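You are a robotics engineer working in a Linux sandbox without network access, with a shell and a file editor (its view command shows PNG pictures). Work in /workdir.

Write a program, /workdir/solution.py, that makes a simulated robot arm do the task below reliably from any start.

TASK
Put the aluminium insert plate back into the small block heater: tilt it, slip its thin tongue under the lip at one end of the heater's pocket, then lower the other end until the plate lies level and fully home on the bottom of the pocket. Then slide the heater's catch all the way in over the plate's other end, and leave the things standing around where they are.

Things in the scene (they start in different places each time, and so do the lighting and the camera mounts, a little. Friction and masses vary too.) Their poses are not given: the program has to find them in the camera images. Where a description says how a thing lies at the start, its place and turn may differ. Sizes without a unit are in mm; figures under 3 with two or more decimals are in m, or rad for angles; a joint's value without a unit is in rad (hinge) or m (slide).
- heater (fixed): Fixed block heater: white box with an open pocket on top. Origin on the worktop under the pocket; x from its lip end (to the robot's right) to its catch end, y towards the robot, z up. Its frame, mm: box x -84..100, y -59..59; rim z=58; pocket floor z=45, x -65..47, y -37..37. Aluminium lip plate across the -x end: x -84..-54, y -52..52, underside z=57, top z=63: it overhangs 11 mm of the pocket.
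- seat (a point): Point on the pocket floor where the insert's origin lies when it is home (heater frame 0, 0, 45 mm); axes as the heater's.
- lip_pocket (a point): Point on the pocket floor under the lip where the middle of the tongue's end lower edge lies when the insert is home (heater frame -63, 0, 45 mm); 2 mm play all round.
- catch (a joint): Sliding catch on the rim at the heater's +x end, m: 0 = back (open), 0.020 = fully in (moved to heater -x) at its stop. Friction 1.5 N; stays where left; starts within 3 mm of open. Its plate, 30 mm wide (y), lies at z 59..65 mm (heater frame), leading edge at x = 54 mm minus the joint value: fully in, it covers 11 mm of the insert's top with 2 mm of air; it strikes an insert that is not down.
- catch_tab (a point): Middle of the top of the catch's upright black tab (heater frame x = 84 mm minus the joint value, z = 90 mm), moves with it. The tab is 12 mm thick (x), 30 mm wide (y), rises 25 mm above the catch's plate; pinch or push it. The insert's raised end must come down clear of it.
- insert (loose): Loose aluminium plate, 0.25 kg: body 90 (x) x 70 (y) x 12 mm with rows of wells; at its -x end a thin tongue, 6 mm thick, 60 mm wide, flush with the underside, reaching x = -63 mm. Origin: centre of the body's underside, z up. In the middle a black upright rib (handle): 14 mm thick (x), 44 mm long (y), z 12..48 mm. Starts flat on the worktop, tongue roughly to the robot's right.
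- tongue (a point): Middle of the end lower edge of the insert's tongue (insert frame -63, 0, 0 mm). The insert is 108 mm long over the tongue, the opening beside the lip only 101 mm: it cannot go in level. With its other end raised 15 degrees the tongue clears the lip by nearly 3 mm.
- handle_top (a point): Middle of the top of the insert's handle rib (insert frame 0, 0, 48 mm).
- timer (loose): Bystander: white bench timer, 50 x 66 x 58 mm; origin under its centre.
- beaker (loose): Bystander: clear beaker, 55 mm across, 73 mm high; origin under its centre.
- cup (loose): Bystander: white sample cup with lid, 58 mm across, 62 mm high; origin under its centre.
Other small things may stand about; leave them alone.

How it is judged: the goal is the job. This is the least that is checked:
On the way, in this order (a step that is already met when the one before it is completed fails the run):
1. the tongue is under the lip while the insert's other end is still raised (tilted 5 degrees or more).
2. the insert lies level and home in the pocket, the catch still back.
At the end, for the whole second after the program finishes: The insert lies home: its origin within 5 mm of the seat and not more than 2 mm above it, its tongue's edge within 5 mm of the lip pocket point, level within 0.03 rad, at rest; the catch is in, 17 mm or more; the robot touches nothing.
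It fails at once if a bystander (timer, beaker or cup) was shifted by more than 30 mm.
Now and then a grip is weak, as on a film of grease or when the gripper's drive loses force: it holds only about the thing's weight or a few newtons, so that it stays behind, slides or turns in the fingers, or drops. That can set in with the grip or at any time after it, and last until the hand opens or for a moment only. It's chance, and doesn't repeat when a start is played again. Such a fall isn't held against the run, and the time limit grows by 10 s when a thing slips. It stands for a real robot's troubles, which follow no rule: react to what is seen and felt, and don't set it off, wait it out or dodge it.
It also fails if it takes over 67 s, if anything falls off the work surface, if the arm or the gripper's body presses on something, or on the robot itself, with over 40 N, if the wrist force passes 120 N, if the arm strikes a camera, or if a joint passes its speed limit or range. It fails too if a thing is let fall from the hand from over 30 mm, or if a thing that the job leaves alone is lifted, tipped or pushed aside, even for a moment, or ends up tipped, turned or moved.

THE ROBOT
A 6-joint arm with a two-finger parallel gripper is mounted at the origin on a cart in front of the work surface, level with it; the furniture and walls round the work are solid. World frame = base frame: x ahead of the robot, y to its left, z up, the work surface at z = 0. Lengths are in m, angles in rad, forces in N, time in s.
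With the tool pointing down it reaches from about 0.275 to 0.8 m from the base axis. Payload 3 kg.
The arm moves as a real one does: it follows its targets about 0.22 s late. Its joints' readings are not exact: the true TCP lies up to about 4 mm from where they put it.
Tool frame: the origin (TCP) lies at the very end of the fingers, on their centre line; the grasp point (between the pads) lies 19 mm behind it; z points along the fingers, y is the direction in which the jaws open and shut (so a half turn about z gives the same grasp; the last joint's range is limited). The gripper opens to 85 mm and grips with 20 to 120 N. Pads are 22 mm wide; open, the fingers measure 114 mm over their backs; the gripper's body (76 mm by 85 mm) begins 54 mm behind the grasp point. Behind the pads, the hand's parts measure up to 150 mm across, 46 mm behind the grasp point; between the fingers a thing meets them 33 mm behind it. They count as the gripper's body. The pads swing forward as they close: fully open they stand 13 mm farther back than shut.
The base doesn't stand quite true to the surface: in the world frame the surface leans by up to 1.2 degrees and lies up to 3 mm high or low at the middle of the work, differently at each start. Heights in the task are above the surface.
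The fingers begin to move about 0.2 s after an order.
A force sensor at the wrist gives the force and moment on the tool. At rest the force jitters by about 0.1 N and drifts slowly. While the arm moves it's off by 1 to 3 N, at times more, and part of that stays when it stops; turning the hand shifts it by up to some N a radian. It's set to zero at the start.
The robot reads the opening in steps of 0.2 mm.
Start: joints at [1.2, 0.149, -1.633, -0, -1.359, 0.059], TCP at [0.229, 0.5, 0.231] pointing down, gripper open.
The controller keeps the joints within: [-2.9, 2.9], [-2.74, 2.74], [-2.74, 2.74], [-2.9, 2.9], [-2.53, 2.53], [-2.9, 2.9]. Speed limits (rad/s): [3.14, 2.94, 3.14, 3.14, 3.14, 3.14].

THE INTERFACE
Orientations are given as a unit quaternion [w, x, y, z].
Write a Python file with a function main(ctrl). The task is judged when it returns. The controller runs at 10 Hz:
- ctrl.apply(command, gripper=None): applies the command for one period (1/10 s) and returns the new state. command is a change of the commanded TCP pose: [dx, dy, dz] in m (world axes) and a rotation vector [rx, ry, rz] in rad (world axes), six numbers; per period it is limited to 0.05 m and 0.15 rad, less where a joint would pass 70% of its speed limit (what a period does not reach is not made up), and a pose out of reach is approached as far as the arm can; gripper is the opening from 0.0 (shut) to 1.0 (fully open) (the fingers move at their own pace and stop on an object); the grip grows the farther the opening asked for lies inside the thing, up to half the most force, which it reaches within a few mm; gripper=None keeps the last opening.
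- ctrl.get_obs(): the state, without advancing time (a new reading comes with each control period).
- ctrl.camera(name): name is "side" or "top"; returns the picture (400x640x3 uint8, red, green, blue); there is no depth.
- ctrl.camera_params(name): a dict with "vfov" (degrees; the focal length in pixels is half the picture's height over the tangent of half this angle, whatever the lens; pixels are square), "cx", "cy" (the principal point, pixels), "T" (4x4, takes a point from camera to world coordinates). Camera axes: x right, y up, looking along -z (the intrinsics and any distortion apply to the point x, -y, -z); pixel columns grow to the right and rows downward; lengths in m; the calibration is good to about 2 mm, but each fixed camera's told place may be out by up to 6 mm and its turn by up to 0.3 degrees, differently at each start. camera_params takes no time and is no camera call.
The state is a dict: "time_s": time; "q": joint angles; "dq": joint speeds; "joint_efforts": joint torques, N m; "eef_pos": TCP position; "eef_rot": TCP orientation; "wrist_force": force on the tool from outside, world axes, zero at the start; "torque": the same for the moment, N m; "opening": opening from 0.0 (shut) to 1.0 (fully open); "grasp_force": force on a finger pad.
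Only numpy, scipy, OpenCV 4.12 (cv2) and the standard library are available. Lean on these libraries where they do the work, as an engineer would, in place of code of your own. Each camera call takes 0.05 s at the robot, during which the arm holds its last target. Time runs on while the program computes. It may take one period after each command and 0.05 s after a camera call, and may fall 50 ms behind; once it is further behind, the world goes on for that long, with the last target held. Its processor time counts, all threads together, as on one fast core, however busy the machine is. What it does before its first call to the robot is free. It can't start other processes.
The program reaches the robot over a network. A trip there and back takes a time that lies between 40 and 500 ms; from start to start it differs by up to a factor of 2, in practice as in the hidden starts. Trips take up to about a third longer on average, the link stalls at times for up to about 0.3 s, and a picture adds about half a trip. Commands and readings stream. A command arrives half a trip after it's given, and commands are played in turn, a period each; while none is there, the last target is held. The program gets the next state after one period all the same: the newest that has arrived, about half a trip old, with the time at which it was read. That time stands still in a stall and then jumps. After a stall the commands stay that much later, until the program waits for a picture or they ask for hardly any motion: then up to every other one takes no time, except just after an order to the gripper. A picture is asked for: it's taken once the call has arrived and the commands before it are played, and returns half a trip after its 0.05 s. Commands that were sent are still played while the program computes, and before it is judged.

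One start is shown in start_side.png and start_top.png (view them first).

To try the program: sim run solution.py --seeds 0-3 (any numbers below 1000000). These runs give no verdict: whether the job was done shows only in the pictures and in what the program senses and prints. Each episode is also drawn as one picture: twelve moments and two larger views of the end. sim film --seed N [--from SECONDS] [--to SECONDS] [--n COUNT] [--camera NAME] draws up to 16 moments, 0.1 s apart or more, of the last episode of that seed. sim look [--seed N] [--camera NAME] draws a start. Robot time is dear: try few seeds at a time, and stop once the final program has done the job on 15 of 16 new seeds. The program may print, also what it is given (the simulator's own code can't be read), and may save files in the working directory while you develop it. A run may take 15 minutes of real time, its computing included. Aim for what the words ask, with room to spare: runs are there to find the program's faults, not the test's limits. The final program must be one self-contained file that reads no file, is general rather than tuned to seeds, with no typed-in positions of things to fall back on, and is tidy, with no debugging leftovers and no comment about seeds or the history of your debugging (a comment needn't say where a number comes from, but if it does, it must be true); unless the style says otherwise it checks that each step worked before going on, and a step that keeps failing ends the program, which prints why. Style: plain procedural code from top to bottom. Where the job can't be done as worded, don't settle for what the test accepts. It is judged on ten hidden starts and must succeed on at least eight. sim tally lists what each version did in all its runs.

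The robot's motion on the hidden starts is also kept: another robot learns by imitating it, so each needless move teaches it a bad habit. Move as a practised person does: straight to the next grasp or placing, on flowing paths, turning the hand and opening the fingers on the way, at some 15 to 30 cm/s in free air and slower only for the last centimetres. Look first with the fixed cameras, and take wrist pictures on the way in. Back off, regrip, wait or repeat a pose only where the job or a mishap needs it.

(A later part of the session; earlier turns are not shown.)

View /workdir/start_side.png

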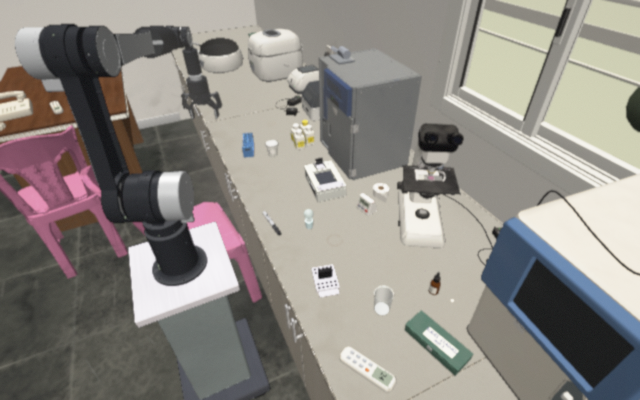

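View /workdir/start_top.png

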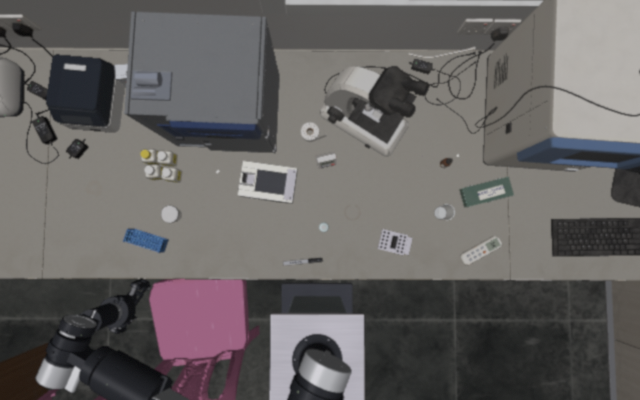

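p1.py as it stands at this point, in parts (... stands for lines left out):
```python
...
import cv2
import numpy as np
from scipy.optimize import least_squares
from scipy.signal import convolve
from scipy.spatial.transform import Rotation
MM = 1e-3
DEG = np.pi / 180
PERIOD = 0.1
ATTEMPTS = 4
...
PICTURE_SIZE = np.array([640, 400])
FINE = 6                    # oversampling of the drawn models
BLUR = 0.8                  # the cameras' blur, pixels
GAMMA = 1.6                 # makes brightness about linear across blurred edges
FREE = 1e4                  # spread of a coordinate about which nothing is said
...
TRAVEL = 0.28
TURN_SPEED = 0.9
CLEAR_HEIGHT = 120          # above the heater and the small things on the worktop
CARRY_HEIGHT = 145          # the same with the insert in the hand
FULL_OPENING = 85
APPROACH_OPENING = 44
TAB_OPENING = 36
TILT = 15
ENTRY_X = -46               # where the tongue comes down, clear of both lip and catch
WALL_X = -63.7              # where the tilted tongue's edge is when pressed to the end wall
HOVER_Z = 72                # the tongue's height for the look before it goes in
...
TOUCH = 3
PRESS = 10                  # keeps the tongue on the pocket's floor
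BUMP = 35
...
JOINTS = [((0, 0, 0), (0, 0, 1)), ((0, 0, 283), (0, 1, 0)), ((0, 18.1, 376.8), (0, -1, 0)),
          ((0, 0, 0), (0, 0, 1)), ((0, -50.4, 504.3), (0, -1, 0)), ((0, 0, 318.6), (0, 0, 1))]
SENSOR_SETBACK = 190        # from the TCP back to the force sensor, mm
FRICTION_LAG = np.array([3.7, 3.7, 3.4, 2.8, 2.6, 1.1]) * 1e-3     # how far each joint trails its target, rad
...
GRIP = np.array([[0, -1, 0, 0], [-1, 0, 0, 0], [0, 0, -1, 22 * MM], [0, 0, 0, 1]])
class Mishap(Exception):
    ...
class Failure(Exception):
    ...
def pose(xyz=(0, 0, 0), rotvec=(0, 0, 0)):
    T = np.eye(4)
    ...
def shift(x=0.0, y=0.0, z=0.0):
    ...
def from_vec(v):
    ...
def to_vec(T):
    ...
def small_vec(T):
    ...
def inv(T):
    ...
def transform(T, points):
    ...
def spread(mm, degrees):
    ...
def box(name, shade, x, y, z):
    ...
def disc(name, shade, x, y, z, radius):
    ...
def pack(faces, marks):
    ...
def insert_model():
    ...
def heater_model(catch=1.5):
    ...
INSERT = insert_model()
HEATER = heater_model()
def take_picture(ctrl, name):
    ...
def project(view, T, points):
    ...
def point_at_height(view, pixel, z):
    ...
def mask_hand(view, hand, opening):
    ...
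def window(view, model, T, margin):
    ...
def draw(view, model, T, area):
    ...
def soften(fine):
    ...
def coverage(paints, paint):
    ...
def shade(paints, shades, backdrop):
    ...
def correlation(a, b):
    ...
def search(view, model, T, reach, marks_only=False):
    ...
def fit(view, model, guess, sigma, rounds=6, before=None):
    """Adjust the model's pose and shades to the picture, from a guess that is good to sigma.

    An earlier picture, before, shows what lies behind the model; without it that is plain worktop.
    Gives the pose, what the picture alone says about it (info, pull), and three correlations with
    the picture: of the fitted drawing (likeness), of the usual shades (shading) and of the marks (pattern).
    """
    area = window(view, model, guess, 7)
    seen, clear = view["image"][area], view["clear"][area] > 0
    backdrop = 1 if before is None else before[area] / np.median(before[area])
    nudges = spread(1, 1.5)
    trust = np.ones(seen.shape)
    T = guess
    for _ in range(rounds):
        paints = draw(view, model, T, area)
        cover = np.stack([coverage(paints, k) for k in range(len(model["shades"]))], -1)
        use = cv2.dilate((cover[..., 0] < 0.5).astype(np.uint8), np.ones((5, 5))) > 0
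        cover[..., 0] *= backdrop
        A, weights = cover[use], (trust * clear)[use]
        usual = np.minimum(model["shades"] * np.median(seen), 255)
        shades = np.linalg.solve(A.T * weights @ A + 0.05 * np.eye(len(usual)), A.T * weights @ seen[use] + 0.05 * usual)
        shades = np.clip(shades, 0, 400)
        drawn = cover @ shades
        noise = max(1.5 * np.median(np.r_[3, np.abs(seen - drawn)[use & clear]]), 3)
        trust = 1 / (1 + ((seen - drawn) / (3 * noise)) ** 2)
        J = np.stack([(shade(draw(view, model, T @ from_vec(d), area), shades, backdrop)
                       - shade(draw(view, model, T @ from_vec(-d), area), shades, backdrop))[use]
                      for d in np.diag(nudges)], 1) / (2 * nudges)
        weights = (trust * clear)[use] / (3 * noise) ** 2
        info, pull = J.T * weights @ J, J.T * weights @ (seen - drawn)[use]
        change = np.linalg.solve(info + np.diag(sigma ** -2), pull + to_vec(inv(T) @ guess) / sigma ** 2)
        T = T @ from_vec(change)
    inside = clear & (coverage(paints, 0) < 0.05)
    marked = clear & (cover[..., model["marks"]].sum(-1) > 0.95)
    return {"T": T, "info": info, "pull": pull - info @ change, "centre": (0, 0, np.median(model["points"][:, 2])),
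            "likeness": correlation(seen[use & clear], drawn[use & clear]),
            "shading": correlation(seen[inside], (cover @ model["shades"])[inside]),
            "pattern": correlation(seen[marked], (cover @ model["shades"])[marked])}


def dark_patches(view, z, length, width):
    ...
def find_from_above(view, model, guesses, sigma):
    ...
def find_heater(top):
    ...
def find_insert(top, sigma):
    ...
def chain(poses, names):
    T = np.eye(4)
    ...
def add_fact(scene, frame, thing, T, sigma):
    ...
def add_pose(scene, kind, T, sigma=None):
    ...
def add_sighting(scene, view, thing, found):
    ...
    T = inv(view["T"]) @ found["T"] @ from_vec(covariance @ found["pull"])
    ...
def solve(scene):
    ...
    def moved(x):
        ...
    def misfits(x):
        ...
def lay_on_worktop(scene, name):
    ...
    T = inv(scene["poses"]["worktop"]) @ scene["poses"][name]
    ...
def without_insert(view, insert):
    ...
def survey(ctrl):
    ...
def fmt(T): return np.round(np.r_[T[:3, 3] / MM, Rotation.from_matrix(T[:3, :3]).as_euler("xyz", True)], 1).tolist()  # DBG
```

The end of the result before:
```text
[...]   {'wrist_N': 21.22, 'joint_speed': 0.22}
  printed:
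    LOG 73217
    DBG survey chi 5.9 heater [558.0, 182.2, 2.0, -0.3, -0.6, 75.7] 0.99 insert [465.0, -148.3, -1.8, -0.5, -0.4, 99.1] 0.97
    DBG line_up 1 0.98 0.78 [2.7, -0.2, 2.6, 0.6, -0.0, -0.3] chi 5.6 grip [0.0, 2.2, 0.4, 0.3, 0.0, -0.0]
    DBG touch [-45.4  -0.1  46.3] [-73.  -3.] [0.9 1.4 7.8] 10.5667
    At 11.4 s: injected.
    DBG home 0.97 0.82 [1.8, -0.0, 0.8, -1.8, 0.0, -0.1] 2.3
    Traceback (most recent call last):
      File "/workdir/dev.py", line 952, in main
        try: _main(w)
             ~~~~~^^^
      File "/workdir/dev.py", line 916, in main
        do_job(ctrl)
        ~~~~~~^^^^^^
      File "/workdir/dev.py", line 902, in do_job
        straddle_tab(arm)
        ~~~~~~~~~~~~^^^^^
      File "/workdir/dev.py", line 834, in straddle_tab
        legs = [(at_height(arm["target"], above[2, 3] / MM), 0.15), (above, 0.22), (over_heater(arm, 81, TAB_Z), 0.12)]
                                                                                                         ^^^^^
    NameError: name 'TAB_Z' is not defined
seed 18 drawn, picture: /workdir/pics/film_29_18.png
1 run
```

```bash
cd /workdir; grep -q '^TAB_Z' p1.py || sed -i 's/^HOVER_Z = .*/&\nTAB_Z = 77                  # the fingertips'"'"' height beside the catch'"'"'s tab/' p1.py
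cat > build.py <<'E'
import re
s=open('p1.py').read()+open('p2.py').read()
s='\n'.join(l for l in s.split('\n') if 'DBG' not in l)
open('solution.py','w').write(re.sub(r'\n{4,}','\n\n\n',s))
E
python3 build.py; python3 - <<'E'
import dis,builtins,solution as S,types
def walk(c):
    for i in dis.get_instructions(c):
        if i.opname in('LOAD_GLOBAL','LOAD_NAME'): yield i.argval
    for k in c.co_consts:
        if isinstance(k,types.CodeType): yield from walk(k)
u=set(walk(compile(open('solution.py').read(),'s','exec')))
print('undefined',[n for n in u if not hasattr(S,n) and not hasattr(builtins,n)],'unused',[n for n in vars(S) if n not in u and n[0]!='_'])
E
sed -i 's/<-.050/<-.0465/' inj.py; (cat p1.py p2.py; echo "MODE=1"; cat inj.py wrap.py) > dev.py; sim run dev.py --seeds 18 | sed 's/peaks.*: {/{/'; sed -n '1,55p;/moving the arm/,$p' solution.py
```

```text
undefined [] unused ['convolve', 'main']
seed 18: ran (31.57 s, 0.83 s of it while the program computed)
  {'wrist_N': 31.28, 'joint_speed': 0.22}
  printed:
    LOG 73217
    DBG survey chi 5.9 heater [558.0, 182.2, 2.0, -0.3, -0.6, 75.7] 0.99 insert [465.0, -148.3, -1.8, -0.5, -0.4, 99.1] 0.97
    DBG line_up 1 0.98 0.80 [3.5, -0.2, 1.9, 0.2, -0.1, -0.3] chi 5.4 grip [0.0, 2.3, 0.4, 0.3, -0.0, -0.0]
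    DBG touch [-45.5  -0.2  46.3] [-60.   9.] [-1.3 -0.   6.9] 10.4583
    At 11.1 s: injected.
    DBG home 0.98 0.82 [7.4, -1.4, 5.6, -0.9, -4.4, -0.1] 8.4
    DBG near 0.54 -0.10 [-5.9, -10.8, -5.2, -0.0, 0.0, 0.8]
    DBG anywhere 0.96 0.98 [2.7, -1.0, 54.3, -1.7, -9.2, 0.1] 21.048111548971953
    DBG line_up 1 0.98 0.85 [-1.5, 0.0, 0.7, 0.7, 0.1, -0.1] chi 1.3 grip [-0.0, 0.2, -1.0, 0.3, 0.0, -0.0]
    The insert may have moved in the fingers.
    DBG  chi 0.5 grip [-0.0, -0.1, -1.0, 0.7, 0.0, -0.0]
    DBG touch [-45.7  -0.2  45.8] [-80. -26.] [0.5 0.9 4.2] 21.65
    DBG wall [-63.3  -1.   45.5] [ 9.  -1.   9.8]
    DBG down [-63.   -0.   44.2   0. ] [-61.9  -0.8  45. ] [-1.6 -0.8 13.2]
    DBG home 0.97 0.88 [5.1, -1.4, -1.2, -0.6, -0.8, 0.3] 2.1
    DBG catch True 68.5 29.2667
    The insert is home and the catch is in.
seed 18 drawn, picture: /workdir/pics/film_30_18.png
1 run
"""Put the insert plate into the block heater, tongue first, and slide the catch in over it.

Drawn models of the heater and the insert are fitted to both cameras' pictures. One more
picture, of the held insert just above the pocket, takes out what is left of the cameras' and
the arm's errors. The pocket's floor, its end wall and the catch's stop are found by touch.
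"""
import cv2
import numpy as np
from scipy.optimize import least_squares
from scipy.signal import convolve
from scipy.spatial.transform import Rotation

MM = 1e-3
DEG = np.pi / 180
PERIOD = 0.1
ATTEMPTS = 4

# Pictures
PICTURE_SIZE = np.array([640, 400])
FINE = 6                    # oversampling of the drawn models
BLUR = 0.8                  # the cameras' blur, pixels
GAMMA = 1.6                 # makes brightness about linear across blurred edges
FREE = 1e4                  # spread of a coordinate about which nothing is said

# Motion (mm, degrees, m/s, rad/s)
TRAVEL = 0.28
TURN_SPEED = 0.9
CLEAR_HEIGHT = 120          # above the heater and the small things on the worktop
CARRY_HEIGHT = 145          # the same with the insert in the hand
FULL_OPENING = 85
APPROACH_OPENING = 44
TAB_OPENING = 36
TILT = 15
ENTRY_X = -46               # where the tongue comes down, clear of both lip and catch
WALL_X = -63.7              # where the tilted tongue's edge is when pressed to the end wall
HOVER_Z = 72                # the tongue's height for the look before it goes in
TAB_Z = 77                  # the fingertips' height beside the catch's tab

# Forces, N
TOUCH = 3
PRESS = 10                  # keeps the tongue on the pocket's floor
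BUMP = 35

# The arm: each joint's place (mm) in the frame of the one before, and its axis.
JOINTS = [((0, 0, 0), (0, 0, 1)), ((0, 0, 283), (0, 1, 0)), ((0, 18.1, 376.8), (0, -1, 0)),
          ((0, 0, 0), (0, 0, 1)), ((0, -50.4, 504.3), (0, -1, 0)), ((0, 0, 318.6), (0, 0, 1))]
SENSOR_SETBACK = 190        # from the TCP back to the force sensor, mm
FRICTION_LAG = np.array([3.7, 3.7, 3.4, 2.8, 2.6, 1.1]) * 1e-3     # how far each joint trails its target, rad

# The insert's pose in the tool frame: jaws on the rib's broad faces, fingertips 10 mm above the plate.
GRIP = np.array([[0, -1, 0, 0], [-1, 0, 0, 0], [0, 0, -1, 22 * MM], [0, 0, 0, 1]])


class Mishap(Exception):
    """A step went wrong; the insert is looked for and the job taken up again."""
# ---------------------------------------------------------------- moving the arm

def hand_pose(arm):
    """The TCP's pose as the joints give it."""
    state = arm["state"]
    return pose(state["eef_pos"], Rotation.from_quat(np.roll(state["eef_rot"], -1)).as_rotvec())


def opening_mm(arm):
    return arm["state"]["opening"] * FULL_OPENING


def has_lost_insert(arm):
    return opening_mm(arm) < 8


def difference(A, B):
    """The command that takes pose A to pose B."""
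    return np.concatenate([B[:3, 3] - A[:3, 3], Rotation.from_matrix(B[:3, :3] @ A[:3, :3].T).as_rotvec()])


def kinematics(q):
    """The TCP's pose and the Jacobian at joint angles q."""
    T, places, axes = np.eye(4), [], []
    for angle, (place, axis) in zip(q, JOINTS):
        T = T @ pose(np.array(place) * MM, np.array(axis) * angle)
        places.append(T[:3, 3])
        axes.append(T[:3, :3] @ axis)
    return T @ pose(rotvec=(0, 0, np.pi)), np.hstack([np.cross(axes, T[:3, 3] - places), axes]).T


def contact_force(arm):
    return arm["state"]["wrist_force"] - arm["unloaded"]["wrist_force"]


def has_bumped(arm):
    return np.linalg.norm(contact_force(arm)) > BUMP


def connect(ctrl):
    arm = {"ctrl": ctrl, "state": ctrl.get_obs(), "drag": np.zeros(6), "lead": np.zeros(6)}
    arm.update(q=arm["state"]["q"], unloaded=arm["state"], target=hand_pose(arm), sent=hand_pose(arm))
    return arm


def command(arm, target, opening=None, pressing=False):
    """Send one period's target, and an opening (mm) if one is given.

    While the hand presses on something the servos do not make up for friction, and a joint that
    reverses would stall. Its target is then led by the change in its friction lag.
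    """
    q = arm["q"]
    for _ in range(3):
        T, jacobian = kinematics(q)
        q = q + np.linalg.solve(jacobian, difference(T, target))
    drag = np.clip(arm["drag"] + 8 * (q - arm["q"]), -FRICTION_LAG, FRICTION_LAG)
    lead = arm["lead"] + drag - arm["drag"] if pressing else 0.6 * arm["lead"]
    sent = kinematics(q + lead)[0]
    state = arm["ctrl"].apply(difference(arm["sent"], sent), None if opening is None else opening / FULL_OPENING)
    arm.update(q=q, drag=drag, lead=lead, target=target, sent=sent, state=state)


def move(arm, legs, opening=None, until=None, ease=0.6):
    """Follow legs of (pose, speed) in one motion whose start, end and corners are eased over ease seconds.

    Stops early, and gives True, if until(arm) comes true.
    """
    start = arm["target"]
    points = np.array([np.zeros(6)] + [difference(start, T) for T, _ in legs])
    lengths = np.linalg.norm(np.diff(points, axis=0).reshape(-1, 2, 3), axis=2)
    durations = np.maximum(lengths[:, 0] / [speed for _, speed in legs], lengths[:, 1] / TURN_SPEED) + 1e-6
    knots = np.r_[0, np.cumsum(durations)]
    kernel = np.hanning(15)
    delays = np.linspace(0, ease, len(kernel))
    for time in np.arange(PERIOD, knots[-1] + delays[-2] + PERIOD, PERIOD):
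        offset = [np.average(np.interp(time - delays, knots, column), weights=kernel) for column in points.T]
        target = pose(rotvec=offset[3:]) @ start
        target[:3, 3] = start[:3, 3] + offset[:3]
        command(arm, target, opening)
        opening = None
        if until is not None and until(arm):
            return True
    return False


def wait_for(arm, condition, seconds):
    for _ in range(round(seconds / PERIOD)):
        if condition(arm):
            break
        command(arm, arm["target"])
    return condition(arm)


def arrive(arm, tolerance):
    """Let the arm catch up with its target to within tolerance (mm)."""
    return wait_for(arm, lambda a: np.linalg.norm(a["state"]["eef_pos"] - a["target"][:3, 3]) < tolerance * MM, 0.9)


def at_height(T, z):
    """Pose T raised to at least z (mm)."""
    return shift(z=max(0, z - T[2, 3] / MM)) @ T


def look(arm, scene, name):
    """A picture placed by the scene's estimate of its camera, with the gripper masked.

    The hand is free and still for a picture, so the force sensor is zeroed as well.
    """
    view = take_picture(arm["ctrl"], name)
    view["T"] = scene["poses"][name]
    arm["state"] = arm["unloaded"] = arm["ctrl"].get_obs()
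    mask_hand(view, hand_pose(arm), opening_mm(arm))
    return view


def let_go(arm):
    command(arm, arm["target"], opening=TAB_OPENING, pressing=True)
    if not wait_for(arm, lambda a: opening_mm(a) > 17, 2):
        raise Failure("the gripper does not open")


# ---------------------------------------------------------------- fetching the insert

def tongue_at(x, y, z, tilt):
    """The insert's pose in the heater's frame, with its tongue's edge at x, y, z (mm) and its other end raised."""
    return shift(x, y, z) @ pose(rotvec=(0, -tilt * DEG, 0)) @ shift(x=63)


def lean(T):
    """The angle (degrees) by which a pose's z axis is off upright."""
    return np.arccos(np.clip(T[2, 2], -1, 1)) / DEG


def close_on_rib(arm):
    """Shut the fingers; True if they hold the rib firmly."""
    command(arm, arm["target"], opening=0)
    wait_for(arm, lambda a: opening_mm(a) < 16 and a["state"]["grasp_force"] > 30 or has_lost_insert(a), 1.3)
    return 8 < opening_mm(arm) < 16 and arm["state"]["grasp_force"] > 30


def pick_up(arm, scene, insert):
    """Go to the insert and grip its rib. Gives the names of the poses that describe the grip."""
    grasp = scene["poses"][insert] @ inv(GRIP)
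    legs = [(at_height(grasp @ shift(z=-50), CLEAR_HEIGHT), TRAVEL), (grasp @ shift(z=-30), 0.2), (grasp, 0.1)]
    if move(arm, legs, opening=APPROACH_OPENING, until=has_bumped):
        raise Mishap("the hand met something on its way to the insert")
    arrive(arm, 15)
    if not close_on_rib(arm):
        if has_lost_insert(arm):
            raise Mishap("the fingers missed the rib")
        print("The grip is weak: gripping again.")
        let_go(arm)
        if not close_on_rib(arm):
            raise Mishap("the fingers get no firm hold of the rib")
    reading = hand_pose(arm)
    hand = add_pose(scene, "hand", reading, spread(1.7, 0.2))
    # The jaws square the rib and centre it between them; along the pads it stays as it lay.
    grip = add_pose(scene, "grip", GRIP, spread((0.3, 15, 15), (10, 0.2, 0.2)))
    add_fact(scene, (insert,), (hand, grip), np.eye(4), spread((20, 0.7, 1), (0.4, 10, 10)))
    return {"insert": insert, "hand": hand, "grip": grip, "reading": reading}


def carry(arm, scene):
    """Bring the insert, tilting it on the way, to just above the pocket. True if the grip felt steady."""
    def must_stop(a):
        grip_forces.append(a["state"]["grasp_force"])
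        return has_lost_insert(a) or has_bumped(a)

    grip_forces = []
    heater = scene["poses"]["heater"]
    hover = heater @ tongue_at(ENTRY_X, 0, HOVER_Z, TILT) @ inv(GRIP)
    x, y, z = (inv(heater) @ arm["target"] @ GRIP @ shift(x=-63))[:3, 3] / MM
    if -70 < x < -50 and abs(y) < 12 and z < 55:
        # The tongue may be under the lip: it comes out the way it went in.
        legs = [(heater @ tongue_at(out, y, z + 1, TILT) @ inv(GRIP), 0.025) for out in (x + 2, ENTRY_X)]
    elif -70 < x < -35 and abs(y) < 12:
        legs = [(shift(z=15) @ arm["target"], 0.1)]
    else:
        legs = [(at_height(shift(z=30) @ arm["target"], CARRY_HEIGHT), 0.2), (at_height(hover, CARRY_HEIGHT), TRAVEL)]
    if not move(arm, legs + [(hover, 0.12)], until=must_stop):
        arrive(arm, 5)
    if has_lost_insert(arm):
        raise Mishap("the insert slipped out of the fingers")
    if has_bumped(arm):
        raise Mishap("the insert caught on something")
    return 0.8 * max(grip_forces) < grip_forces[-1] < min(grip_forces[2:]) + 2


def line_up(arm, scene, held, steady):
    """Look at the insert over the pocket. Notes the heater's pose as the joints measure it; gives the grip."""
    side = look(arm, scene, "side")
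    reading = hand_pose(arm)
    fits = []
    for sunk, roll in [(0, 0), (8, 0), (16, 0), (8, -12), (8, 12)]:
        guess = search(side, INSERT, reading @ GRIP @ pose((0, 0, -sunk * MM), (roll * DEG, 0, 0)), 4)[1]
        fits.append(fit(side, INSERT, guess, spread(4, (6, 0.5, 0.5)), before=scene["before"]["side"]))
        if fits[-1]["likeness"] > 0.95 and fits[-1]["pattern"] > 0.7:
            break
    found = max(fits, key=lambda f: f["likeness"] + 0.2 * f["pattern"])
    if found["likeness"] < 0.8:
        print("The held insert cannot be made out: going by touch.")
        return GRIP
    hand = add_pose(scene, "hand", reading, spread(2.5, 0.3))
    add_fact(scene, (held["hand"],), (hand,), inv(held["reading"]) @ reading, spread(1, 0.15))
    add_sighting(scene, side, (hand, held["grip"]), found)
    misfit = scene["misfit"]
    solve(scene)
    if not steady or scene["misfit"] > misfit + 12:
        print("The insert may have moved in the fingers.")
        add_fact(scene, (held["insert"],), (held["hand"], held["grip"]), np.eye(4), spread((20, 3, 12), (3, 10, 10)))
        solve(scene)
    poses = scene["poses"]
    arm["heater"] = reading @ inv(poses[hand]) @ poses["heater"]
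    return poses[held["grip"]]


def put_back(arm, scene, grip):
    """Set the insert down where it first lay."""
    down = scene["poses"]["insert"] @ inv(GRIP)
    lowest = transform(inv(GRIP) @ grip, INSERT["points"])[:, 2].min() / MM
    move(arm, [(at_height(arm["target"], CARRY_HEIGHT - lowest), 0.15), (at_height(down, CARRY_HEIGHT - lowest), TRAVEL),
               (shift(z=6 - lowest) @ down, 0.15)], until=has_lost_insert)
    if not has_lost_insert(arm):
        move(arm, [(shift(z=-4 - lowest) @ down, 0.012)], until=lambda a: contact_force(a)[2] > TOUCH, ease=0)


# ---------------------------------------------------------------- finding it again after a mishap

def find_near(scene, side, last):
    """Look from the side for the insert flat on the worktop near its last place. Gives its pose's name or None."""
    if (inv(scene["poses"]["worktop"]) @ last)[2, 3] > 5 * MM:
        return None
    guess = search(side, INSERT, last, 6)[1]
    found = fit(side, INSERT, guess, spread((15, 15, 5), (1, 1, 10)), 8, scene["before"]["side"])
    if found["likeness"] < 0.94 or found["pattern"] < 0.7:
        return None
    insert = add_pose(scene, "insert", found["T"])
    lay_on_worktop(scene, insert)
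    add_sighting(scene, side, (insert,), found)
    solve(scene)
    return insert


def find_anywhere(arm, scene):
    """Draw the arm back out of the top camera's view and find the insert, on the worktop or on the heater."""
    aside = pose((0.26, np.copysign(0.24, arm["target"][1, 3]), 0.19), (np.pi, 0, 0))
    move(arm, [(aside, TRAVEL)])
    arrive(arm, 20)
    top, side = look(arm, scene, "top"), look(arm, scene, "side")
    sigma = spread((10, 10, 30), 10)
    from_above = find_insert(top, sigma)
    if from_above is None:
        raise Failure("the insert is not to be seen lying upright with its tongue to the right")
    from_above = fit(top, INSERT, from_above["T"], sigma, before=scene["before"]["top"])
    pixel = project(top, from_above["T"], np.zeros(3))
    guesses = [pose(point_at_height(top, pixel, z * MM), to_vec(from_above["T"])[3:]) for z in range(0, 91, 10)]
    ranked = sorted((search(side, INSERT, T, 2) for T in guesses), key=lambda hit: -hit[0])
    fits = [fit(side, INSERT, T, spread(5, 3), before=scene["before"]["side"]) for _, T in ranked[:3]]
    from_side = max(fits, key=lambda found: found["likeness"])
    if from_side["likeness"] < 0.8:
        raise Failure("the side camera cannot tell how high the insert lies")
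    insert = add_pose(scene, "insert", from_side["T"])
    add_sighting(scene, top, (insert,), from_above)
    add_sighting(scene, side, (insert,), from_side)
    solve(scene)
    lying = inv(scene["poses"]["worktop"]) @ scene["poses"][insert]
    if lying[2, 3] < 5 * MM and lean(lying) < 5:
        lay_on_worktop(scene, insert)
        solve(scene)
    elif lean(lying) > 40:
        raise Failure("the insert leans too steeply to be picked up")
    return insert


# ---------------------------------------------------------------- working by touch in the heater's frame

def start_feeling(arm, grip):
    """The state of guarded moves. Its spot is the commanded x, y, z (mm) of the tongue's edge, and the tilt."""
    return {"arm": arm, "grip": grip, "spot": np.array([ENTRY_X, 0, 56, TILT], float)}


def hand_for(job, spot):
    return job["arm"]["heater"] @ tongue_at(*spot) @ inv(job["grip"])


def tongue_now(job):
    return (inv(job["arm"]["heater"]) @ hand_pose(job["arm"]) @ job["grip"] @ shift(x=-63))[:3, 3] / MM


def force_now(job):
    return contact_force(job["arm"]) @ job["arm"]["heater"][:3, :3]


def contact_point(job):
    """Where the contact force's line crosses the insert's underside: x, y (mm) in the insert's frame."""
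    arm = job["arm"]
    axes = (hand_pose(arm) @ job["grip"])[:3, :3]
    force = contact_force(arm) @ axes
    sensor = transform(inv(job["grip"]), (0, 0, -SENSOR_SETBACK * MM))
    moment = (arm["state"]["torque"] - arm["unloaded"]["torque"]) @ axes + np.cross(sensor, force)
    return np.array([-moment[1], moment[0]]) / max(force[2], 1) / MM


def creep(job, change, seconds, until, press=False):
    """Change the spot steadily until the force meets a condition; gives whether it did.

    With press, the spot gives way so as to keep a light load on the tongue and none on the side walls.
    """
    steps = max(1, round(seconds / PERIOD))
    for step in range(steps):
        force = force_now(job)
        job["spot"] += np.array(change) / steps
        if press:
            job["spot"][2] = min(job["spot"][2] + np.clip(0.02 * (force[2] - PRESS), -0.15, 0.3), job["touched_at"])
            if change[1] == 0:
                job["spot"][1] += np.clip(0.03 * force[1], -0.3, 0.3)
        command(job["arm"], hand_for(job, job["spot"]), pressing=np.linalg.norm(force) > TOUCH)
        if has_lost_insert(job["arm"]):
            raise Mishap("the insert slipped out of the fingers")
        if until(force_now(job)):
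            return True
    return False


def touch_down(job):
    """Lower the tilted insert until it rests on something. True if that is the floor and not the rim."""
    depth = job["spot"][2] - 34
    if not creep(job, (0, 0, -depth, 0), depth / 9, lambda force: force[2] > TOUCH):
        raise Mishap("the pocket's floor was not felt")
    height = job["touched_at"] = tongue_now(job)[2]
    if height > 57.5:
        raise Mishap("the insert came to rest too high")
    job["spot"][2] = max(job["spot"][2], height - 2.5)
    return height < 48.5 or height < 52 and contact_point(job)[0] < -50 or contact_point(job)[0] < -56


def step_off_rim(job):
    """Slide the insert sideways, away from the corner that rests on the rim, and centre it in the pocket."""
    creep(job, (0, 0, 0, 0), 0.2, lambda force: force[2] > PRESS)
    way = -np.sign(contact_point(job)[1])
    creep(job, (0, 10 * way, 0, 0), 1.7, lambda force: force[2] < TOUCH or -way * force[1] > 5 + 0.6 * force[2], True)
    came_free = force_now(job)[2] < TOUCH
    middle = tongue_now(job)[1] + (1.5 if came_free else -2) * way
    creep(job, (0, middle - job["spot"][1], 0, 0), 0.2, lambda force: False)


def slide_under_lip(job):
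    """Slide the tongue along until it is stopped. True if by the pocket's end wall and not by the lip's edge."""
    def stopped(force):
        return force[0] > 3.5 + 0.5 * max(force[2], 0)

    run = job["spot"][0] + 59
    if not (creep(job, (-run, 0, 0, 0), run / 18, stopped, True) or creep(job, (-20, 0, 0, 0), 2.1, stopped, True)):
        raise Mishap("the pocket's end wall was not felt")
    reached = tongue_now(job)[0]
    under = reached < -58
    if under:
        error = reached - WALL_X
        job["arm"]["heater"] = job["arm"]["heater"] @ shift(x=error)
        job["spot"][0] -= error
    creep(job, ((-63 if under else reached + 4) - job["spot"][0], 0, -1, 0), 0.2, lambda force: False, True)
    return under


def put_in(job):
    """Tongue down onto the floor and along under the lip, then lower the other end."""
    legs = [(hand_for(job, job["spot"] + (0, 0, 10, 0)), 0.05), (hand_for(job, job["spot"]), 0.04)]
    move(job["arm"], legs, ease=0.1)
    for _ in range(3):
        if touch_down(job) and slide_under_lip(job):
            break
        step_off_rim(job)
    else:
        raise Mishap("the tongue does not go under the lip")
    for turn, seconds in ((2, 0.3), (TILT - 4, 0.9), (2, 0.4)):
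        if creep(job, (0, 0, 0, -turn), seconds, lambda force: np.hypot(*force[1:]) > BUMP, True):
            break


def is_home(scene, side):
    """Whether the side camera shows the insert down on its seat."""
    seat = scene["poses"]["heater"] @ shift(z=45)
    found = fit(side, INSERT, search(side, INSERT, seat, 3)[1], spread(3, 4), 4, scene["before"]["side"])
    rib_ends = np.array([(0, 0, 12), (0, 0, 48)]) * MM
    sight = seat[:3, 3] - side["T"][:3, 3]
    across = np.cross(transform(found["T"], rib_ends) - transform(seat, rib_ends), sight / np.linalg.norm(sight))
    off = np.linalg.norm(across, axis=1).max() / MM
    return found["shading"] > 0.7 and off < 4.2 and lean(inv(seat) @ found["T"]) < 9


# ---------------------------------------------------------------- the catch

def over_heater(arm, x, z):
    """The hand upright over the heater's centre line, fingertips at x, z (mm)."""
    return arm["heater"] @ shift(x, 0, z) @ pose(rotvec=to_vec(GRIP)[3:])


def straddle_tab(arm):
    """Put the open fingers down on either side of the catch's tab."""
    above = over_heater(arm, 81, 112)
    legs = [(at_height(arm["target"], above[2, 3] / MM), 0.15), (above, 0.22), (over_heater(arm, 81, TAB_Z), 0.12)]
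    if move(arm, legs, until=lambda a: has_bumped(a) and opening_mm(a) > TAB_OPENING - 2, ease=0.4):
        raise Mishap("the hand met something on its way to the catch")
    arrive(arm, 12)


def close_catch(arm):
    """Push the tab in to its stop with the inside of the outer finger; if it is blocked early, draw it back.

    The tab's outer face goes from x = 90 mm to 70 mm; an insert that is not down stops it near 81 mm.
    """
    def pad_at(x):
        return over_heater(arm, x - TAB_OPENING / 2, TAB_Z)

    def stopped(a):
        return contact_force(a) @ a["heater"][:3, 0] > 7

    felt = move(arm, [(pad_at(88), 0.06), (pad_at(74), 0.03), (pad_at(57), 0.01)], until=stopped, ease=0.2)
    reached = (inv(arm["heater"]) @ hand_pose(arm))[0, 3] / MM + opening_mm(arm) / 2
    if reached > 75.5:
        move(arm, [(pad_at(77 + TAB_OPENING), 0.05)], ease=0.3)
        raise Mishap("the catch is blocked")
    if not felt:
        raise Mishap("the catch's stop was not felt")
    move(arm, [(pad_at(78), 0.08), (shift(z=60) @ pad_at(80), 0.2)], ease=0.3)
    arrive(arm, 20)


# ---------------------------------------------------------------- the job

def seat_insert(arm, scene, insert):
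    """Take the insert from where it lies into the pocket and let go."""
    held = pick_up(arm, scene, insert)
    steady = carry(arm, scene)
    grip = line_up(arm, scene, held, steady)
    if lean(inv(GRIP) @ grip) > 5:
        put_back(arm, scene, grip)
        raise Mishap("the insert had turned in the fingers and was set down")
    put_in(start_feeling(arm, grip))
    let_go(arm)


def recover(arm, scene, insert):
    """Let go, rise and look for the insert. Gives the name of its pose, or None if it lies home."""
    let_go(arm)
    move(arm, [(at_height(arm["target"], CARRY_HEIGHT), 0.2)], ease=0.3)
    side = look(arm, scene, "side")
    if is_home(scene, side):
        return None
    insert = insert and find_near(scene, side, scene["poses"][insert]) or find_anywhere(arm, scene)
    on_seat = inv(scene["poses"]["heater"] @ shift(z=45)) @ scene["poses"][insert]
    if np.linalg.norm(on_seat[:2, 3]) < 5 * MM and abs(on_seat[2, 3]) < 3.5 * MM and lean(on_seat) < 4:
        return None
    return insert


def do_job(ctrl):
    arm = connect(ctrl)
    scene = survey(ctrl)
    arm["heater"] = scene["poses"]["heater"]
    insert = "insert"
    for attempt in range(ATTEMPTS):
        if attempt > 0:
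            insert = recover(arm, scene, insert)
        try:
            if insert is not None:
                seat_insert(arm, scene, insert)
            straddle_tab(arm)
            side = look(arm, scene, "side")
            if insert is not None and not is_home(scene, side):
                raise Mishap("the insert does not lie home")
            close_catch(arm)
            return
        except Mishap as mishap:
            print(f"At {arm['state']['time_s']:.1f} s: {mishap}.")
    raise Failure(f"{ATTEMPTS} attempts went wrong")


def main(ctrl):
    cv2.setNumThreads(1)
    try:
        do_job(ctrl)
        print("The insert is home and the catch is in.")
    except Failure as failure:
        print(f"Stopped: {failure}.")
```

```bash
cd /workdir; sed -i '/import convolve/d' p1.py; python3 - <<'E'
def rep(s,a,b):
    assert s.count(a)==1,a
    return s.replace(a,b)
s=open('p2.py').read()
s=rep(s,"for step in range(steps)","for _ in range(steps)")
a=s.index('    move(arm, [(at_height(arm["target"], CARRY_HEIGHT - lowest)');b=s.index('        move(arm, [(shift(z=-4')
s=s[:a]+'''    height = CARRY_HEIGHT - lowest
    legs = [(at_height(arm["target"], height), 0.15), (at_height(down, height), TRAVEL)]
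    if not move(arm, legs + [(shift(z=6 - lowest) @ down, 0.15)], until=has_lost_insert):
        arrive(arm, 8)
'''+s[b:]
s=rep(s,'''    return height < 48.5 or height < 52 and contact_point(job)[0] < -50 or contact_point(job)[0] < -56''','''    # The floor meets the tongue's edge (x = -63); the rim meets the body's corner (x = -45) 8 mm sooner.
    return height < 48.5 or contact_point(job)[0] < (-50 if height < 52 else -56)''')
s=rep(s,'''    insert = insert and find_near(scene, side, scene["poses"][insert]) or find_anywhere(arm, scene)
''','''    if insert is not None:
        insert = find_near(scene, side, scene["poses"][insert])
    if insert is None:
        insert = find_anywhere(arm, scene)
''')
s=rep(s,'''    return 0.8 * max(grip''','''    # A slip shows as a grip force that sinks, or that rises again as the pads take a new hold.
    return 0.8 * max(grip''')
s=rep(s,'''    for turn, seconds in''','''    print(f"The tongue is under the lip, the other end raised {tilt_now(job):.0f} degrees.")
    for turn, seconds in''')
s=rep(s,'''> BUMP, True):
''','''> BUMP, True):
            print(f"The insert binds at {tilt_now(job):.0f} degrees: letting it settle.")
''')
s=rep(s,'''def force_now''','''def tilt_now(job):
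    return lean(inv(job["arm"]["heater"]) @ hand_pose(job["arm"]) @ job["grip"])


def force_now''')
s=rep(s,'''    move(arm, [(pad_at(78)''','''    print(f"The catch stopped about {90 - reached:.0f} mm in.")
    move(arm, [(pad_at(78)''')
open('p2.py','w').write(s)
E
python3 build.py; awk 'length>120{print FNR": "length}' solution.py
cat > inj.py <<'E'

_pu=pick_up; _ca=carry
def pick_up(arm,scene,insert):
    T=scene['poses'][insert]; scene['poses'][insert]=shift(z=13)@T
    h=_pu(arm,scene,insert); scene['poses'][insert]=T
    h['reading']=shift(z=-13)@h['reading']; scene['poses'][h['hand']]=h['reading']; add_fact(scene,(),(h['hand'],),h['reading'],spread(1.7,.2))
    return h
E
cat p1.py p2.py inj.py wrap.py > dev.py; sim run dev.py --seeds 19 | sed 's/peaks.*: {/{/'
```

```text
265: 121
seed 19: ran (19.77 s, 0.35 s of it while the program computed)
  {'wrist_N': 25.84, 'joint_speed': 0.21}
  printed:
    LOG 79664
    DBG survey chi 19.3 heater [525.0, 238.7, 1.4, 0.1, -0.7, 75.2] 0.99 insert [490.7, -25.0, -2.1, -0.2, -0.7, 98.2] 0.97
    DBG line_up 1 0.97 0.89 [-4.2, 0.9, -5.3, -0.0, -0.1, -0.2] chi 8.8 grip [-0.1, -1.7, -2.6, 0.0, -0.0, -0.1]
    The insert may have moved in the fingers.
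    DBG  chi 1.5 grip [-0.0, 0.5, -8.7, 0.1, -0.0, -0.0]
    DBG touch [-44.9   0.1  50.8] [-68.  20.] [0.9 0.5 4.4] 9.3833
    DBG wall [-69.5  -1.4  50.7] [10.1  0.4 12.5]
    The tongue is under the lip, the other end raised 15 degrees.
    DBG down [-63.    0.8  49.2   0. ] [-62.8  -1.   49.9] [ 2.8 -0.4 11.6]
    DBG home 0.96 0.92 [1.4, -2.0, -1.5, -0.6, 0.9, -0.8] 1.7
    DBG catch True 70.7 17.4417
    The catch stopped about 19 mm in.
    The insert is home and the catch is in.
seed 19 drawn, picture: /workdir/pics/film_31_19.png
1 run
```

```bash
cd /workdir; python3 - <<'E'
def rep(s,a,b):
    assert s.count(a)==1,a
    return s.replace(a,b)
s=open('p2.py').read()
s=rep(s,"    under = reached < -58\n",'''    # An error along the side camera's line of sight trades height for x about evenly, so their sum
    # decides: it is near -18 on the floor at the end wall, and near 0 on the rim at the lip's edge.
    under = reached + job["touched_at"] < -9
''')
s=rep(s,"(-20, 0, 0, 0), 2.1","(-26, 0, 0, 0), 2.7")
open('p2.py','w').write(s)
s=open('p1.py').read()
s=rep(s,'''        shades = np.linalg.solve(A.T * weights @ A + 0.05 * np.eye(len(usual)), A.T * weights @ seen[use] + 0.05 * usual)
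        shades = np.clip(shades, 0, 400)
''','''        normal = A.T * weights @ A + 0.05 * np.eye(len(usual))
        shades = np.clip(np.linalg.solve(normal, A.T * weights @ seen[use] + 0.05 * usual), 0, 400)
''')
open('p1.py','w').write(s)
E
python3 build.py; sim run solution.py --seeds 100-107 | sed 's/peaks.*: {/{/'
```

```text
seed 100: ran (20.3 s, 0.33 s of it while the program computed)
  {'wrist_N': 23.7, 'joint_speed': 0.2}
  printed:
    The tongue is under the lip, the other end raised 15 degrees.
    The catch stopped about 20 mm in.
    The insert is home and the catch is in.
seed 101: ran (21.15 s, 0.27 s of it while the program computed)
  {'wrist_N': 19.34, 'joint_speed': 0.21}
  printed:
    The tongue is under the lip, the other end raised 15 degrees.
    The catch stopped about 20 mm in.
    The insert is home and the catch is in.
seed 102: ran (19.56 s, 0.34 s of it while the program computed)
  {'wrist_N': 25.09, 'joint_speed': 0.25}
  printed:
    The tongue is under the lip, the other end raised 15 degrees.
    The catch stopped about 20 mm in.
    The insert is home and the catch is in.
seed 103: ran (21.23 s, 0.38 s of it while the program computed)
  {'wrist_N': 27.07, 'joint_speed': 0.27}
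  printed:
    The tongue is under the lip, the other end raised 15 degrees.
    The catch stopped about 20 mm in.
    The insert is home and the catch is in.
seed 104: ran (19.06 s, 0.37 s of it while the program computed)
  {'wrist_N': 18.94, 'joint_speed': 0.21}
  printed:
    The tongue is under the lip, the other end raised 15 degrees.
    The catch stopped about 20 mm in.
    The insert is home and the catch is in.
seed 105: ran (19.22 s, 0.37 s of it while the program computed)
  {'wrist_N': 22.64, 'joint_speed': 0.27}
  printed:
    The tongue is under the lip, the other end raised 15 degrees.
    The catch stopped about 21 mm in.
    The insert is home and the catch is in.
seed 106: ran (21.75 s, 0.34 s of it while the program computed)
  {'wrist_N': 25.2, 'joint_speed': 0.21}
  printed:
    The tongue is under the lip, the other end raised 15 degrees.
    The catch stopped about 20 mm in.
    The insert is home and the catch is in.
seed 107: ran (19.87 s, 0.4 s of it while the program computed)
  {'wrist_N': 24.83, 'joint_speed': 0.22}
  printed:
    The insert may have moved in the fingers.
    The tongue is under the lip, the other end raised 15 degrees.
    The catch stopped about 21 mm in.
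    The insert is home and the catch is in.
seed 100 drawn, picture: /workdir/pics/film_39_100.png
seed 101 drawn, picture: /workdir/pics/film_39_101.png
seed 102 drawn, picture: /workdir/pics/film_39_102.png
seed 103 drawn, picture: /workdir/pics/film_39_103.png
seed 104 drawn, picture: /workdir/pics/film_39_104.png
seed 105 drawn, picture: /workdir/pics/film_39_105.png
seed 106 drawn, picture: /workdir/pics/film_39_106.png
seed 107 drawn, picture: /workdir/pics/film_39_107.png
8 run
```

```bash
cd /workdir; sim run solution.py --seeds 108-115 | sed 's/peaks.*: {/{/' | grep -v drawn; sim tally; python3 -c "
import cv2,glob,numpy as np
I=[cv2.resize(cv2.imread(glob.glob('pics/film_*_%d.png'%s)[0])[810:1010,840:1040],None,fx=2.4,fy=2.4,interpolation=cv2.INTER_CUBIC) for s in range(100,116)]
cv2.imwrite('a.png',np.vstack([np.hstack(I[k:k+4]) for k in range(0,16,4)]))"
```

View /workdir/a.png

```text
seed 108: ran (18.33 s, 0.42 s of it while the program computed)
  {'wrist_N': 26.4, 'joint_speed': 0.22}
  printed:
    The tongue is under the lip, the other end raised 15 degrees.
    The catch stopped about 21 mm in.
    The insert is home and the catch is in.
seed 109: ran (20.97 s, 0.34 s of it while the program computed)
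  {'wrist_N': 21.5, 'joint_speed': 0.22}
  printed:
    The tongue is under the lip, the other end raised 15 degrees.
    The catch stopped about 21 mm in.
    The insert is home and the catch is in.
seed 110: ran (20.51 s, 0.39 s of it while the program computed)
  {'wrist_N': 20.75, 'joint_speed': 0.26}
  printed:
    The tongue is under the lip, the other end raised 15 degrees.
    The catch stopped about 21 mm in.
    The insert is home and the catch is in.
seed 111: ran (19.29 s, 0.55 s of it while the program computed)
  {'wrist_N': 30.49, 'joint_speed': 0.31}
  printed:
    The tongue is under the lip, the other end raised 15 degrees.
    The catch stopped about 21 mm in.
    The insert is home and the catch is in.
seed 112: ran (19.04 s, 0.32 s of it while the program computed)
  {'wrist_N': 29.41, 'joint_speed': 0.26}
  printed:
    The tongue is under the lip, the other end raised 15 degrees.
    The catch stopped about 20 mm in.
    The insert is home and the catch is in.
seed 113: ran (20.27 s, 0.33 s of it while the program computed)
  {'wrist_N': 24.2, 'joint_speed': 0.2}
  printed:
    The tongue is under the lip, the other end raised 15 degrees.
    The catch stopped about 21 mm in.
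    The insert is home and the catch is in.
seed 114: ran (22.27 s, 0.33 s of it while the program computed)
  {'wrist_N': 19.09, 'joint_speed': 0.23}
  printed:
    The tongue is under the lip, the other end raised 15 degrees.
    The catch stopped about 20 mm in.
    The insert is home and the catch is in.
seed 115: ran (20.62 s, 0.34 s of it while the program computed)
  {'wrist_N': 20.89, 'joint_speed': 0.25}
  printed:
    The tongue is under the lip, the other end raised 15 degrees.
    The catch stopped about 21 mm in.
    The insert is home and the catch is in.
8 run
versions 1-7: 11 runs
version 8, dev.py: 2 runs, on seeds 0-1; peak wrist force 34 N, highest fall 0 mm, largest shift of a thing to be left alone 0 mm
version 9, dev.py: 8 runs, on seeds 2-9; peak wrist force 30 N, highest fall 1 mm, largest shift of a thing to be left alone 0 mm
version 10, dev.py: 2 runs, on seeds 11-12; peak wrist force 23 N, highest fall 0 mm, largest shift of a thing to be left alone 0 mm
version 11, dev.py: 1 runs, on seeds 13; peak wrist force 28 N, highest fall 0 mm, largest shift of a thing to be left alone 0 mm
version 12, dev.py: 1 runs, on seeds 14; peak wrist force 22 N, highest fall 92 mm, largest shift of a thing to be left alone 0 mm
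version 13, dev.py: 1 runs, on seeds 15; peak wrist force 28 N, highest fall 21 mm, largest shift of a thing to be left alone 0 mm
version 14, dev.py: 1 runs, on seeds 16; peak wrist force 30 N, highest fall 0 mm, largest shift of a thing to be left alone 0 mm
version 15, dev.py: 1 runs, on seeds 17; peak wrist force 24 N, highest fall 0 mm, largest shift of a thing to be left alone 0 mm
version 16, dev.py: 1 runs, on seeds 18; peak wrist force 21 N, highest fall 1 mm, largest shift of a thing to be left alone 0 mm
version 17, dev.py: 1 runs, on seeds 18; peak wrist force 31 N, highest fall 0 mm, largest shift of a thing to be left alone 0 mm
version 18, dev.py: 1 runs, on seeds 19; peak wrist force 26 N, highest fall 0 mm, largest shift of a thing to be left alone 0 mm
version 19, solution.py as it stands: 16 runs, on seeds 100-115; peak wrist force 30 N, highest fall 1 mm, largest shift of a thing to be left alone 0 mm
```

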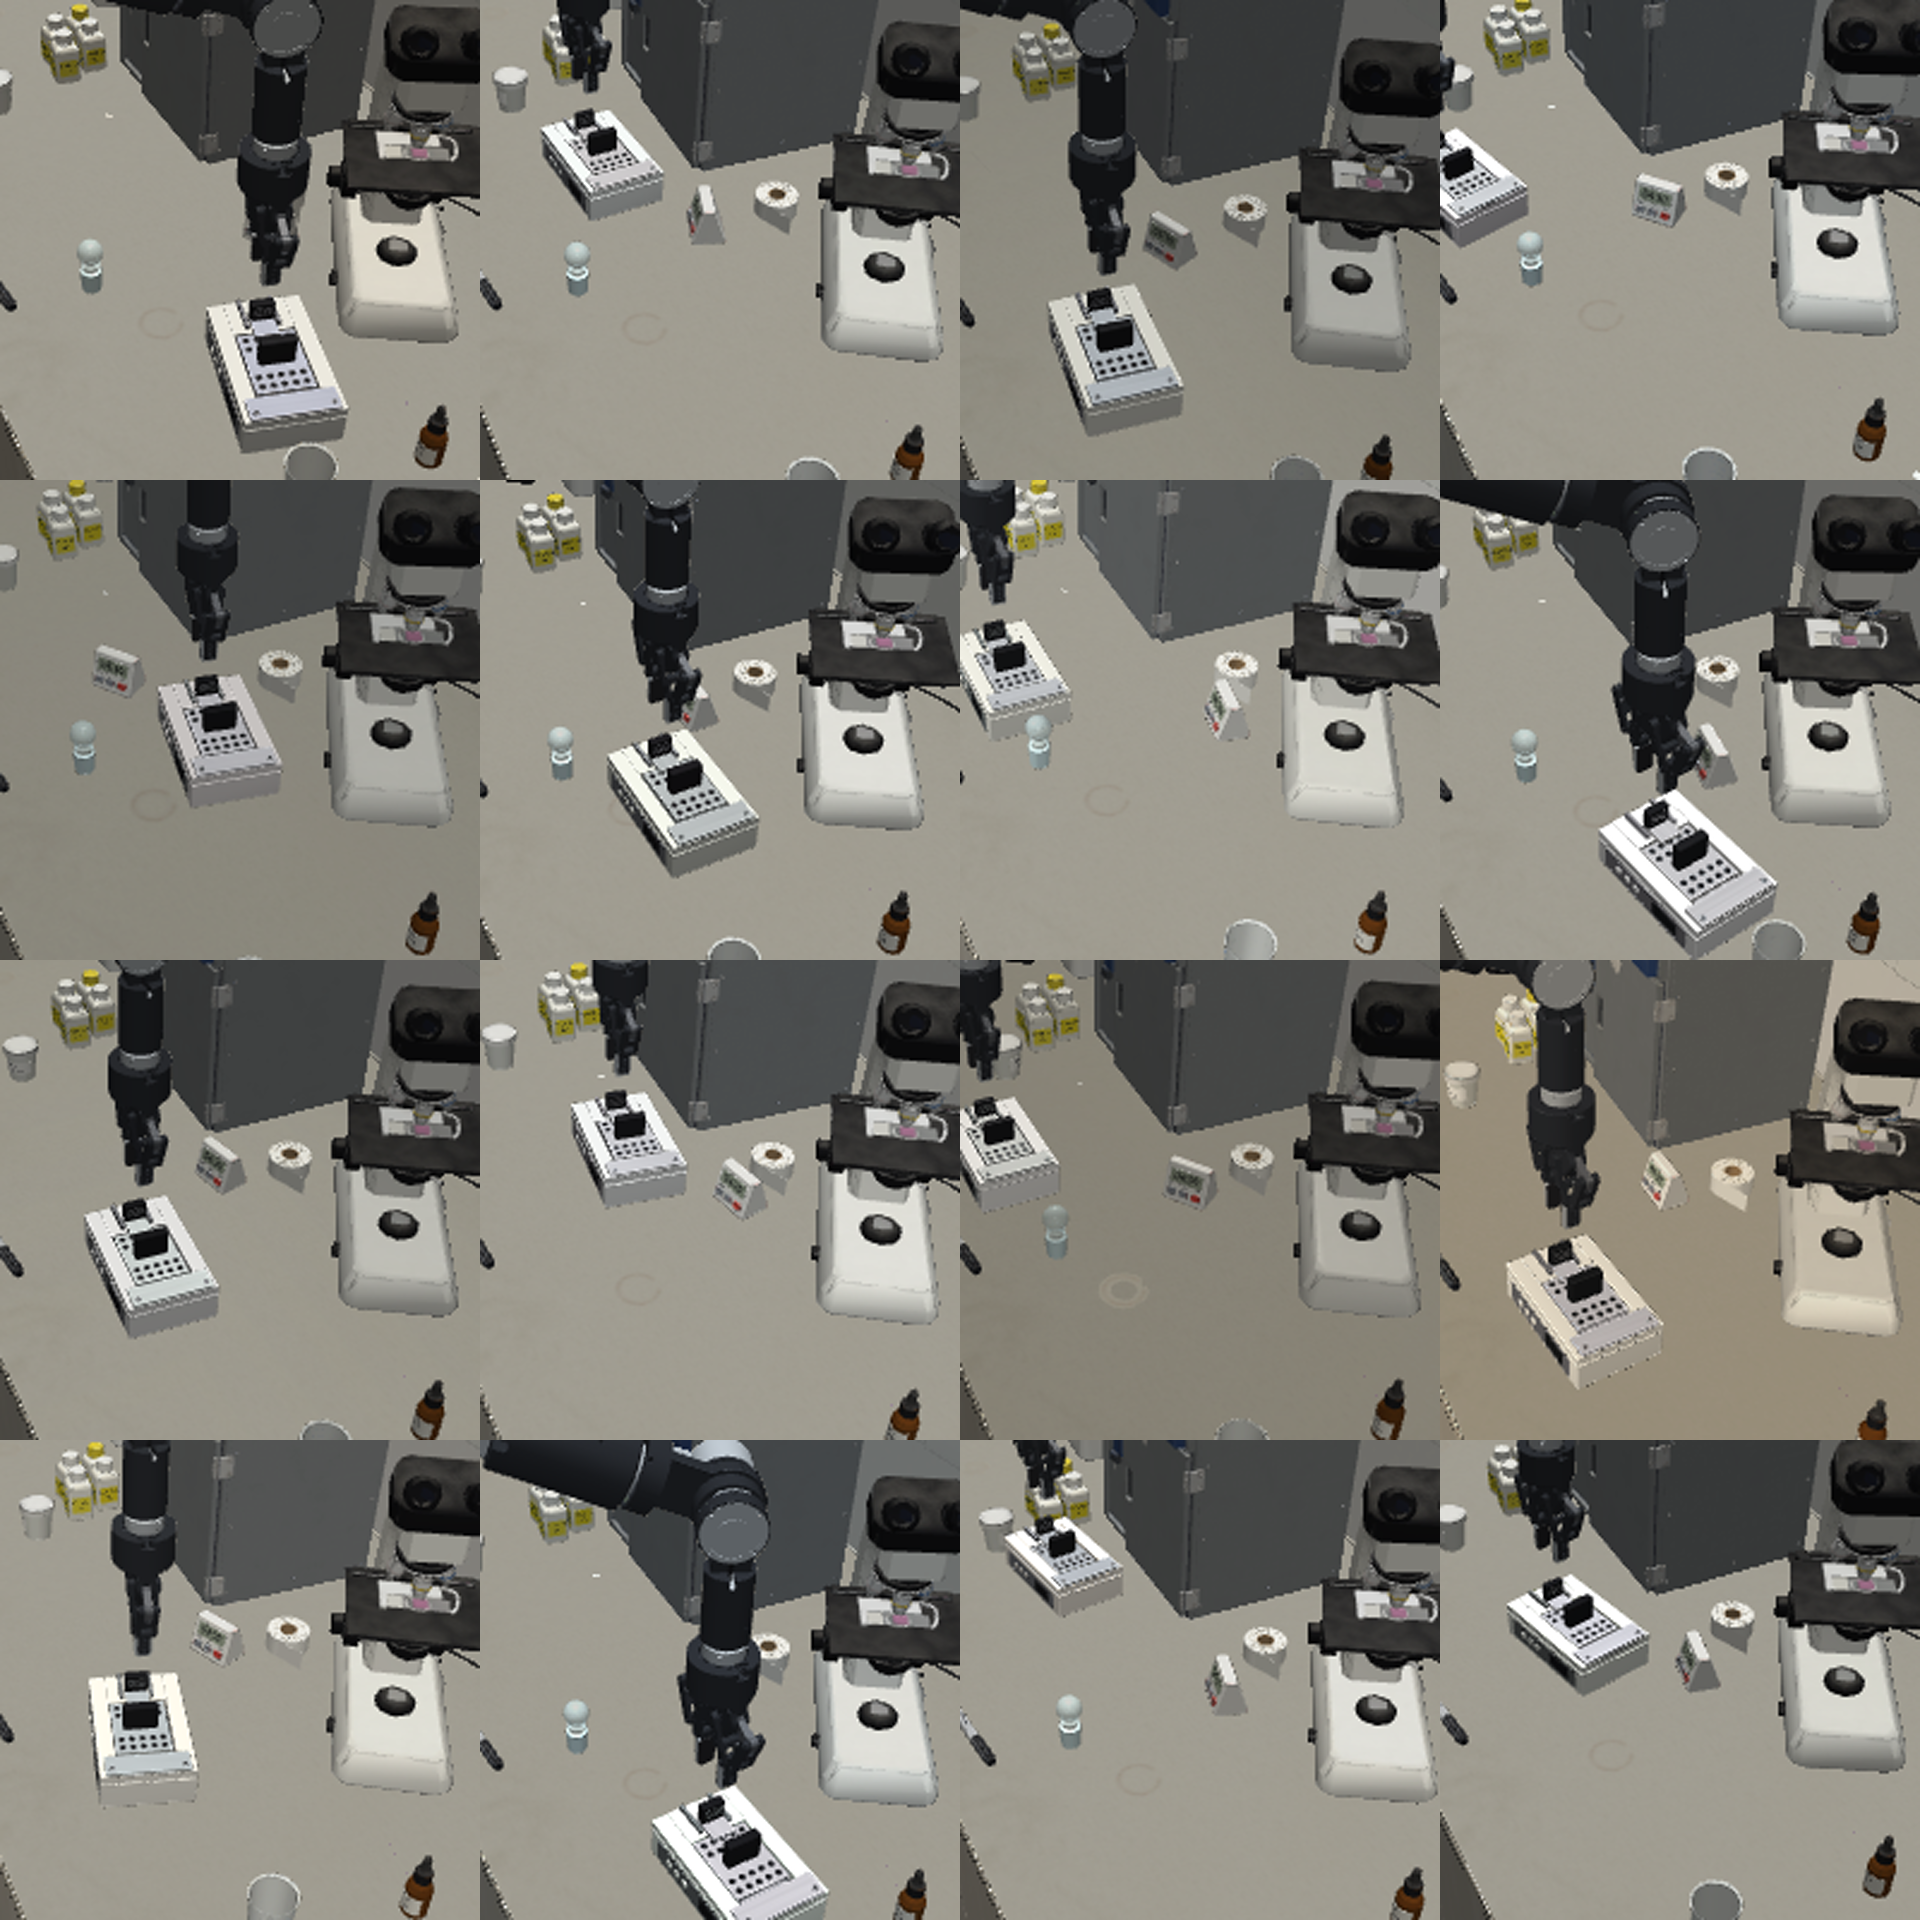

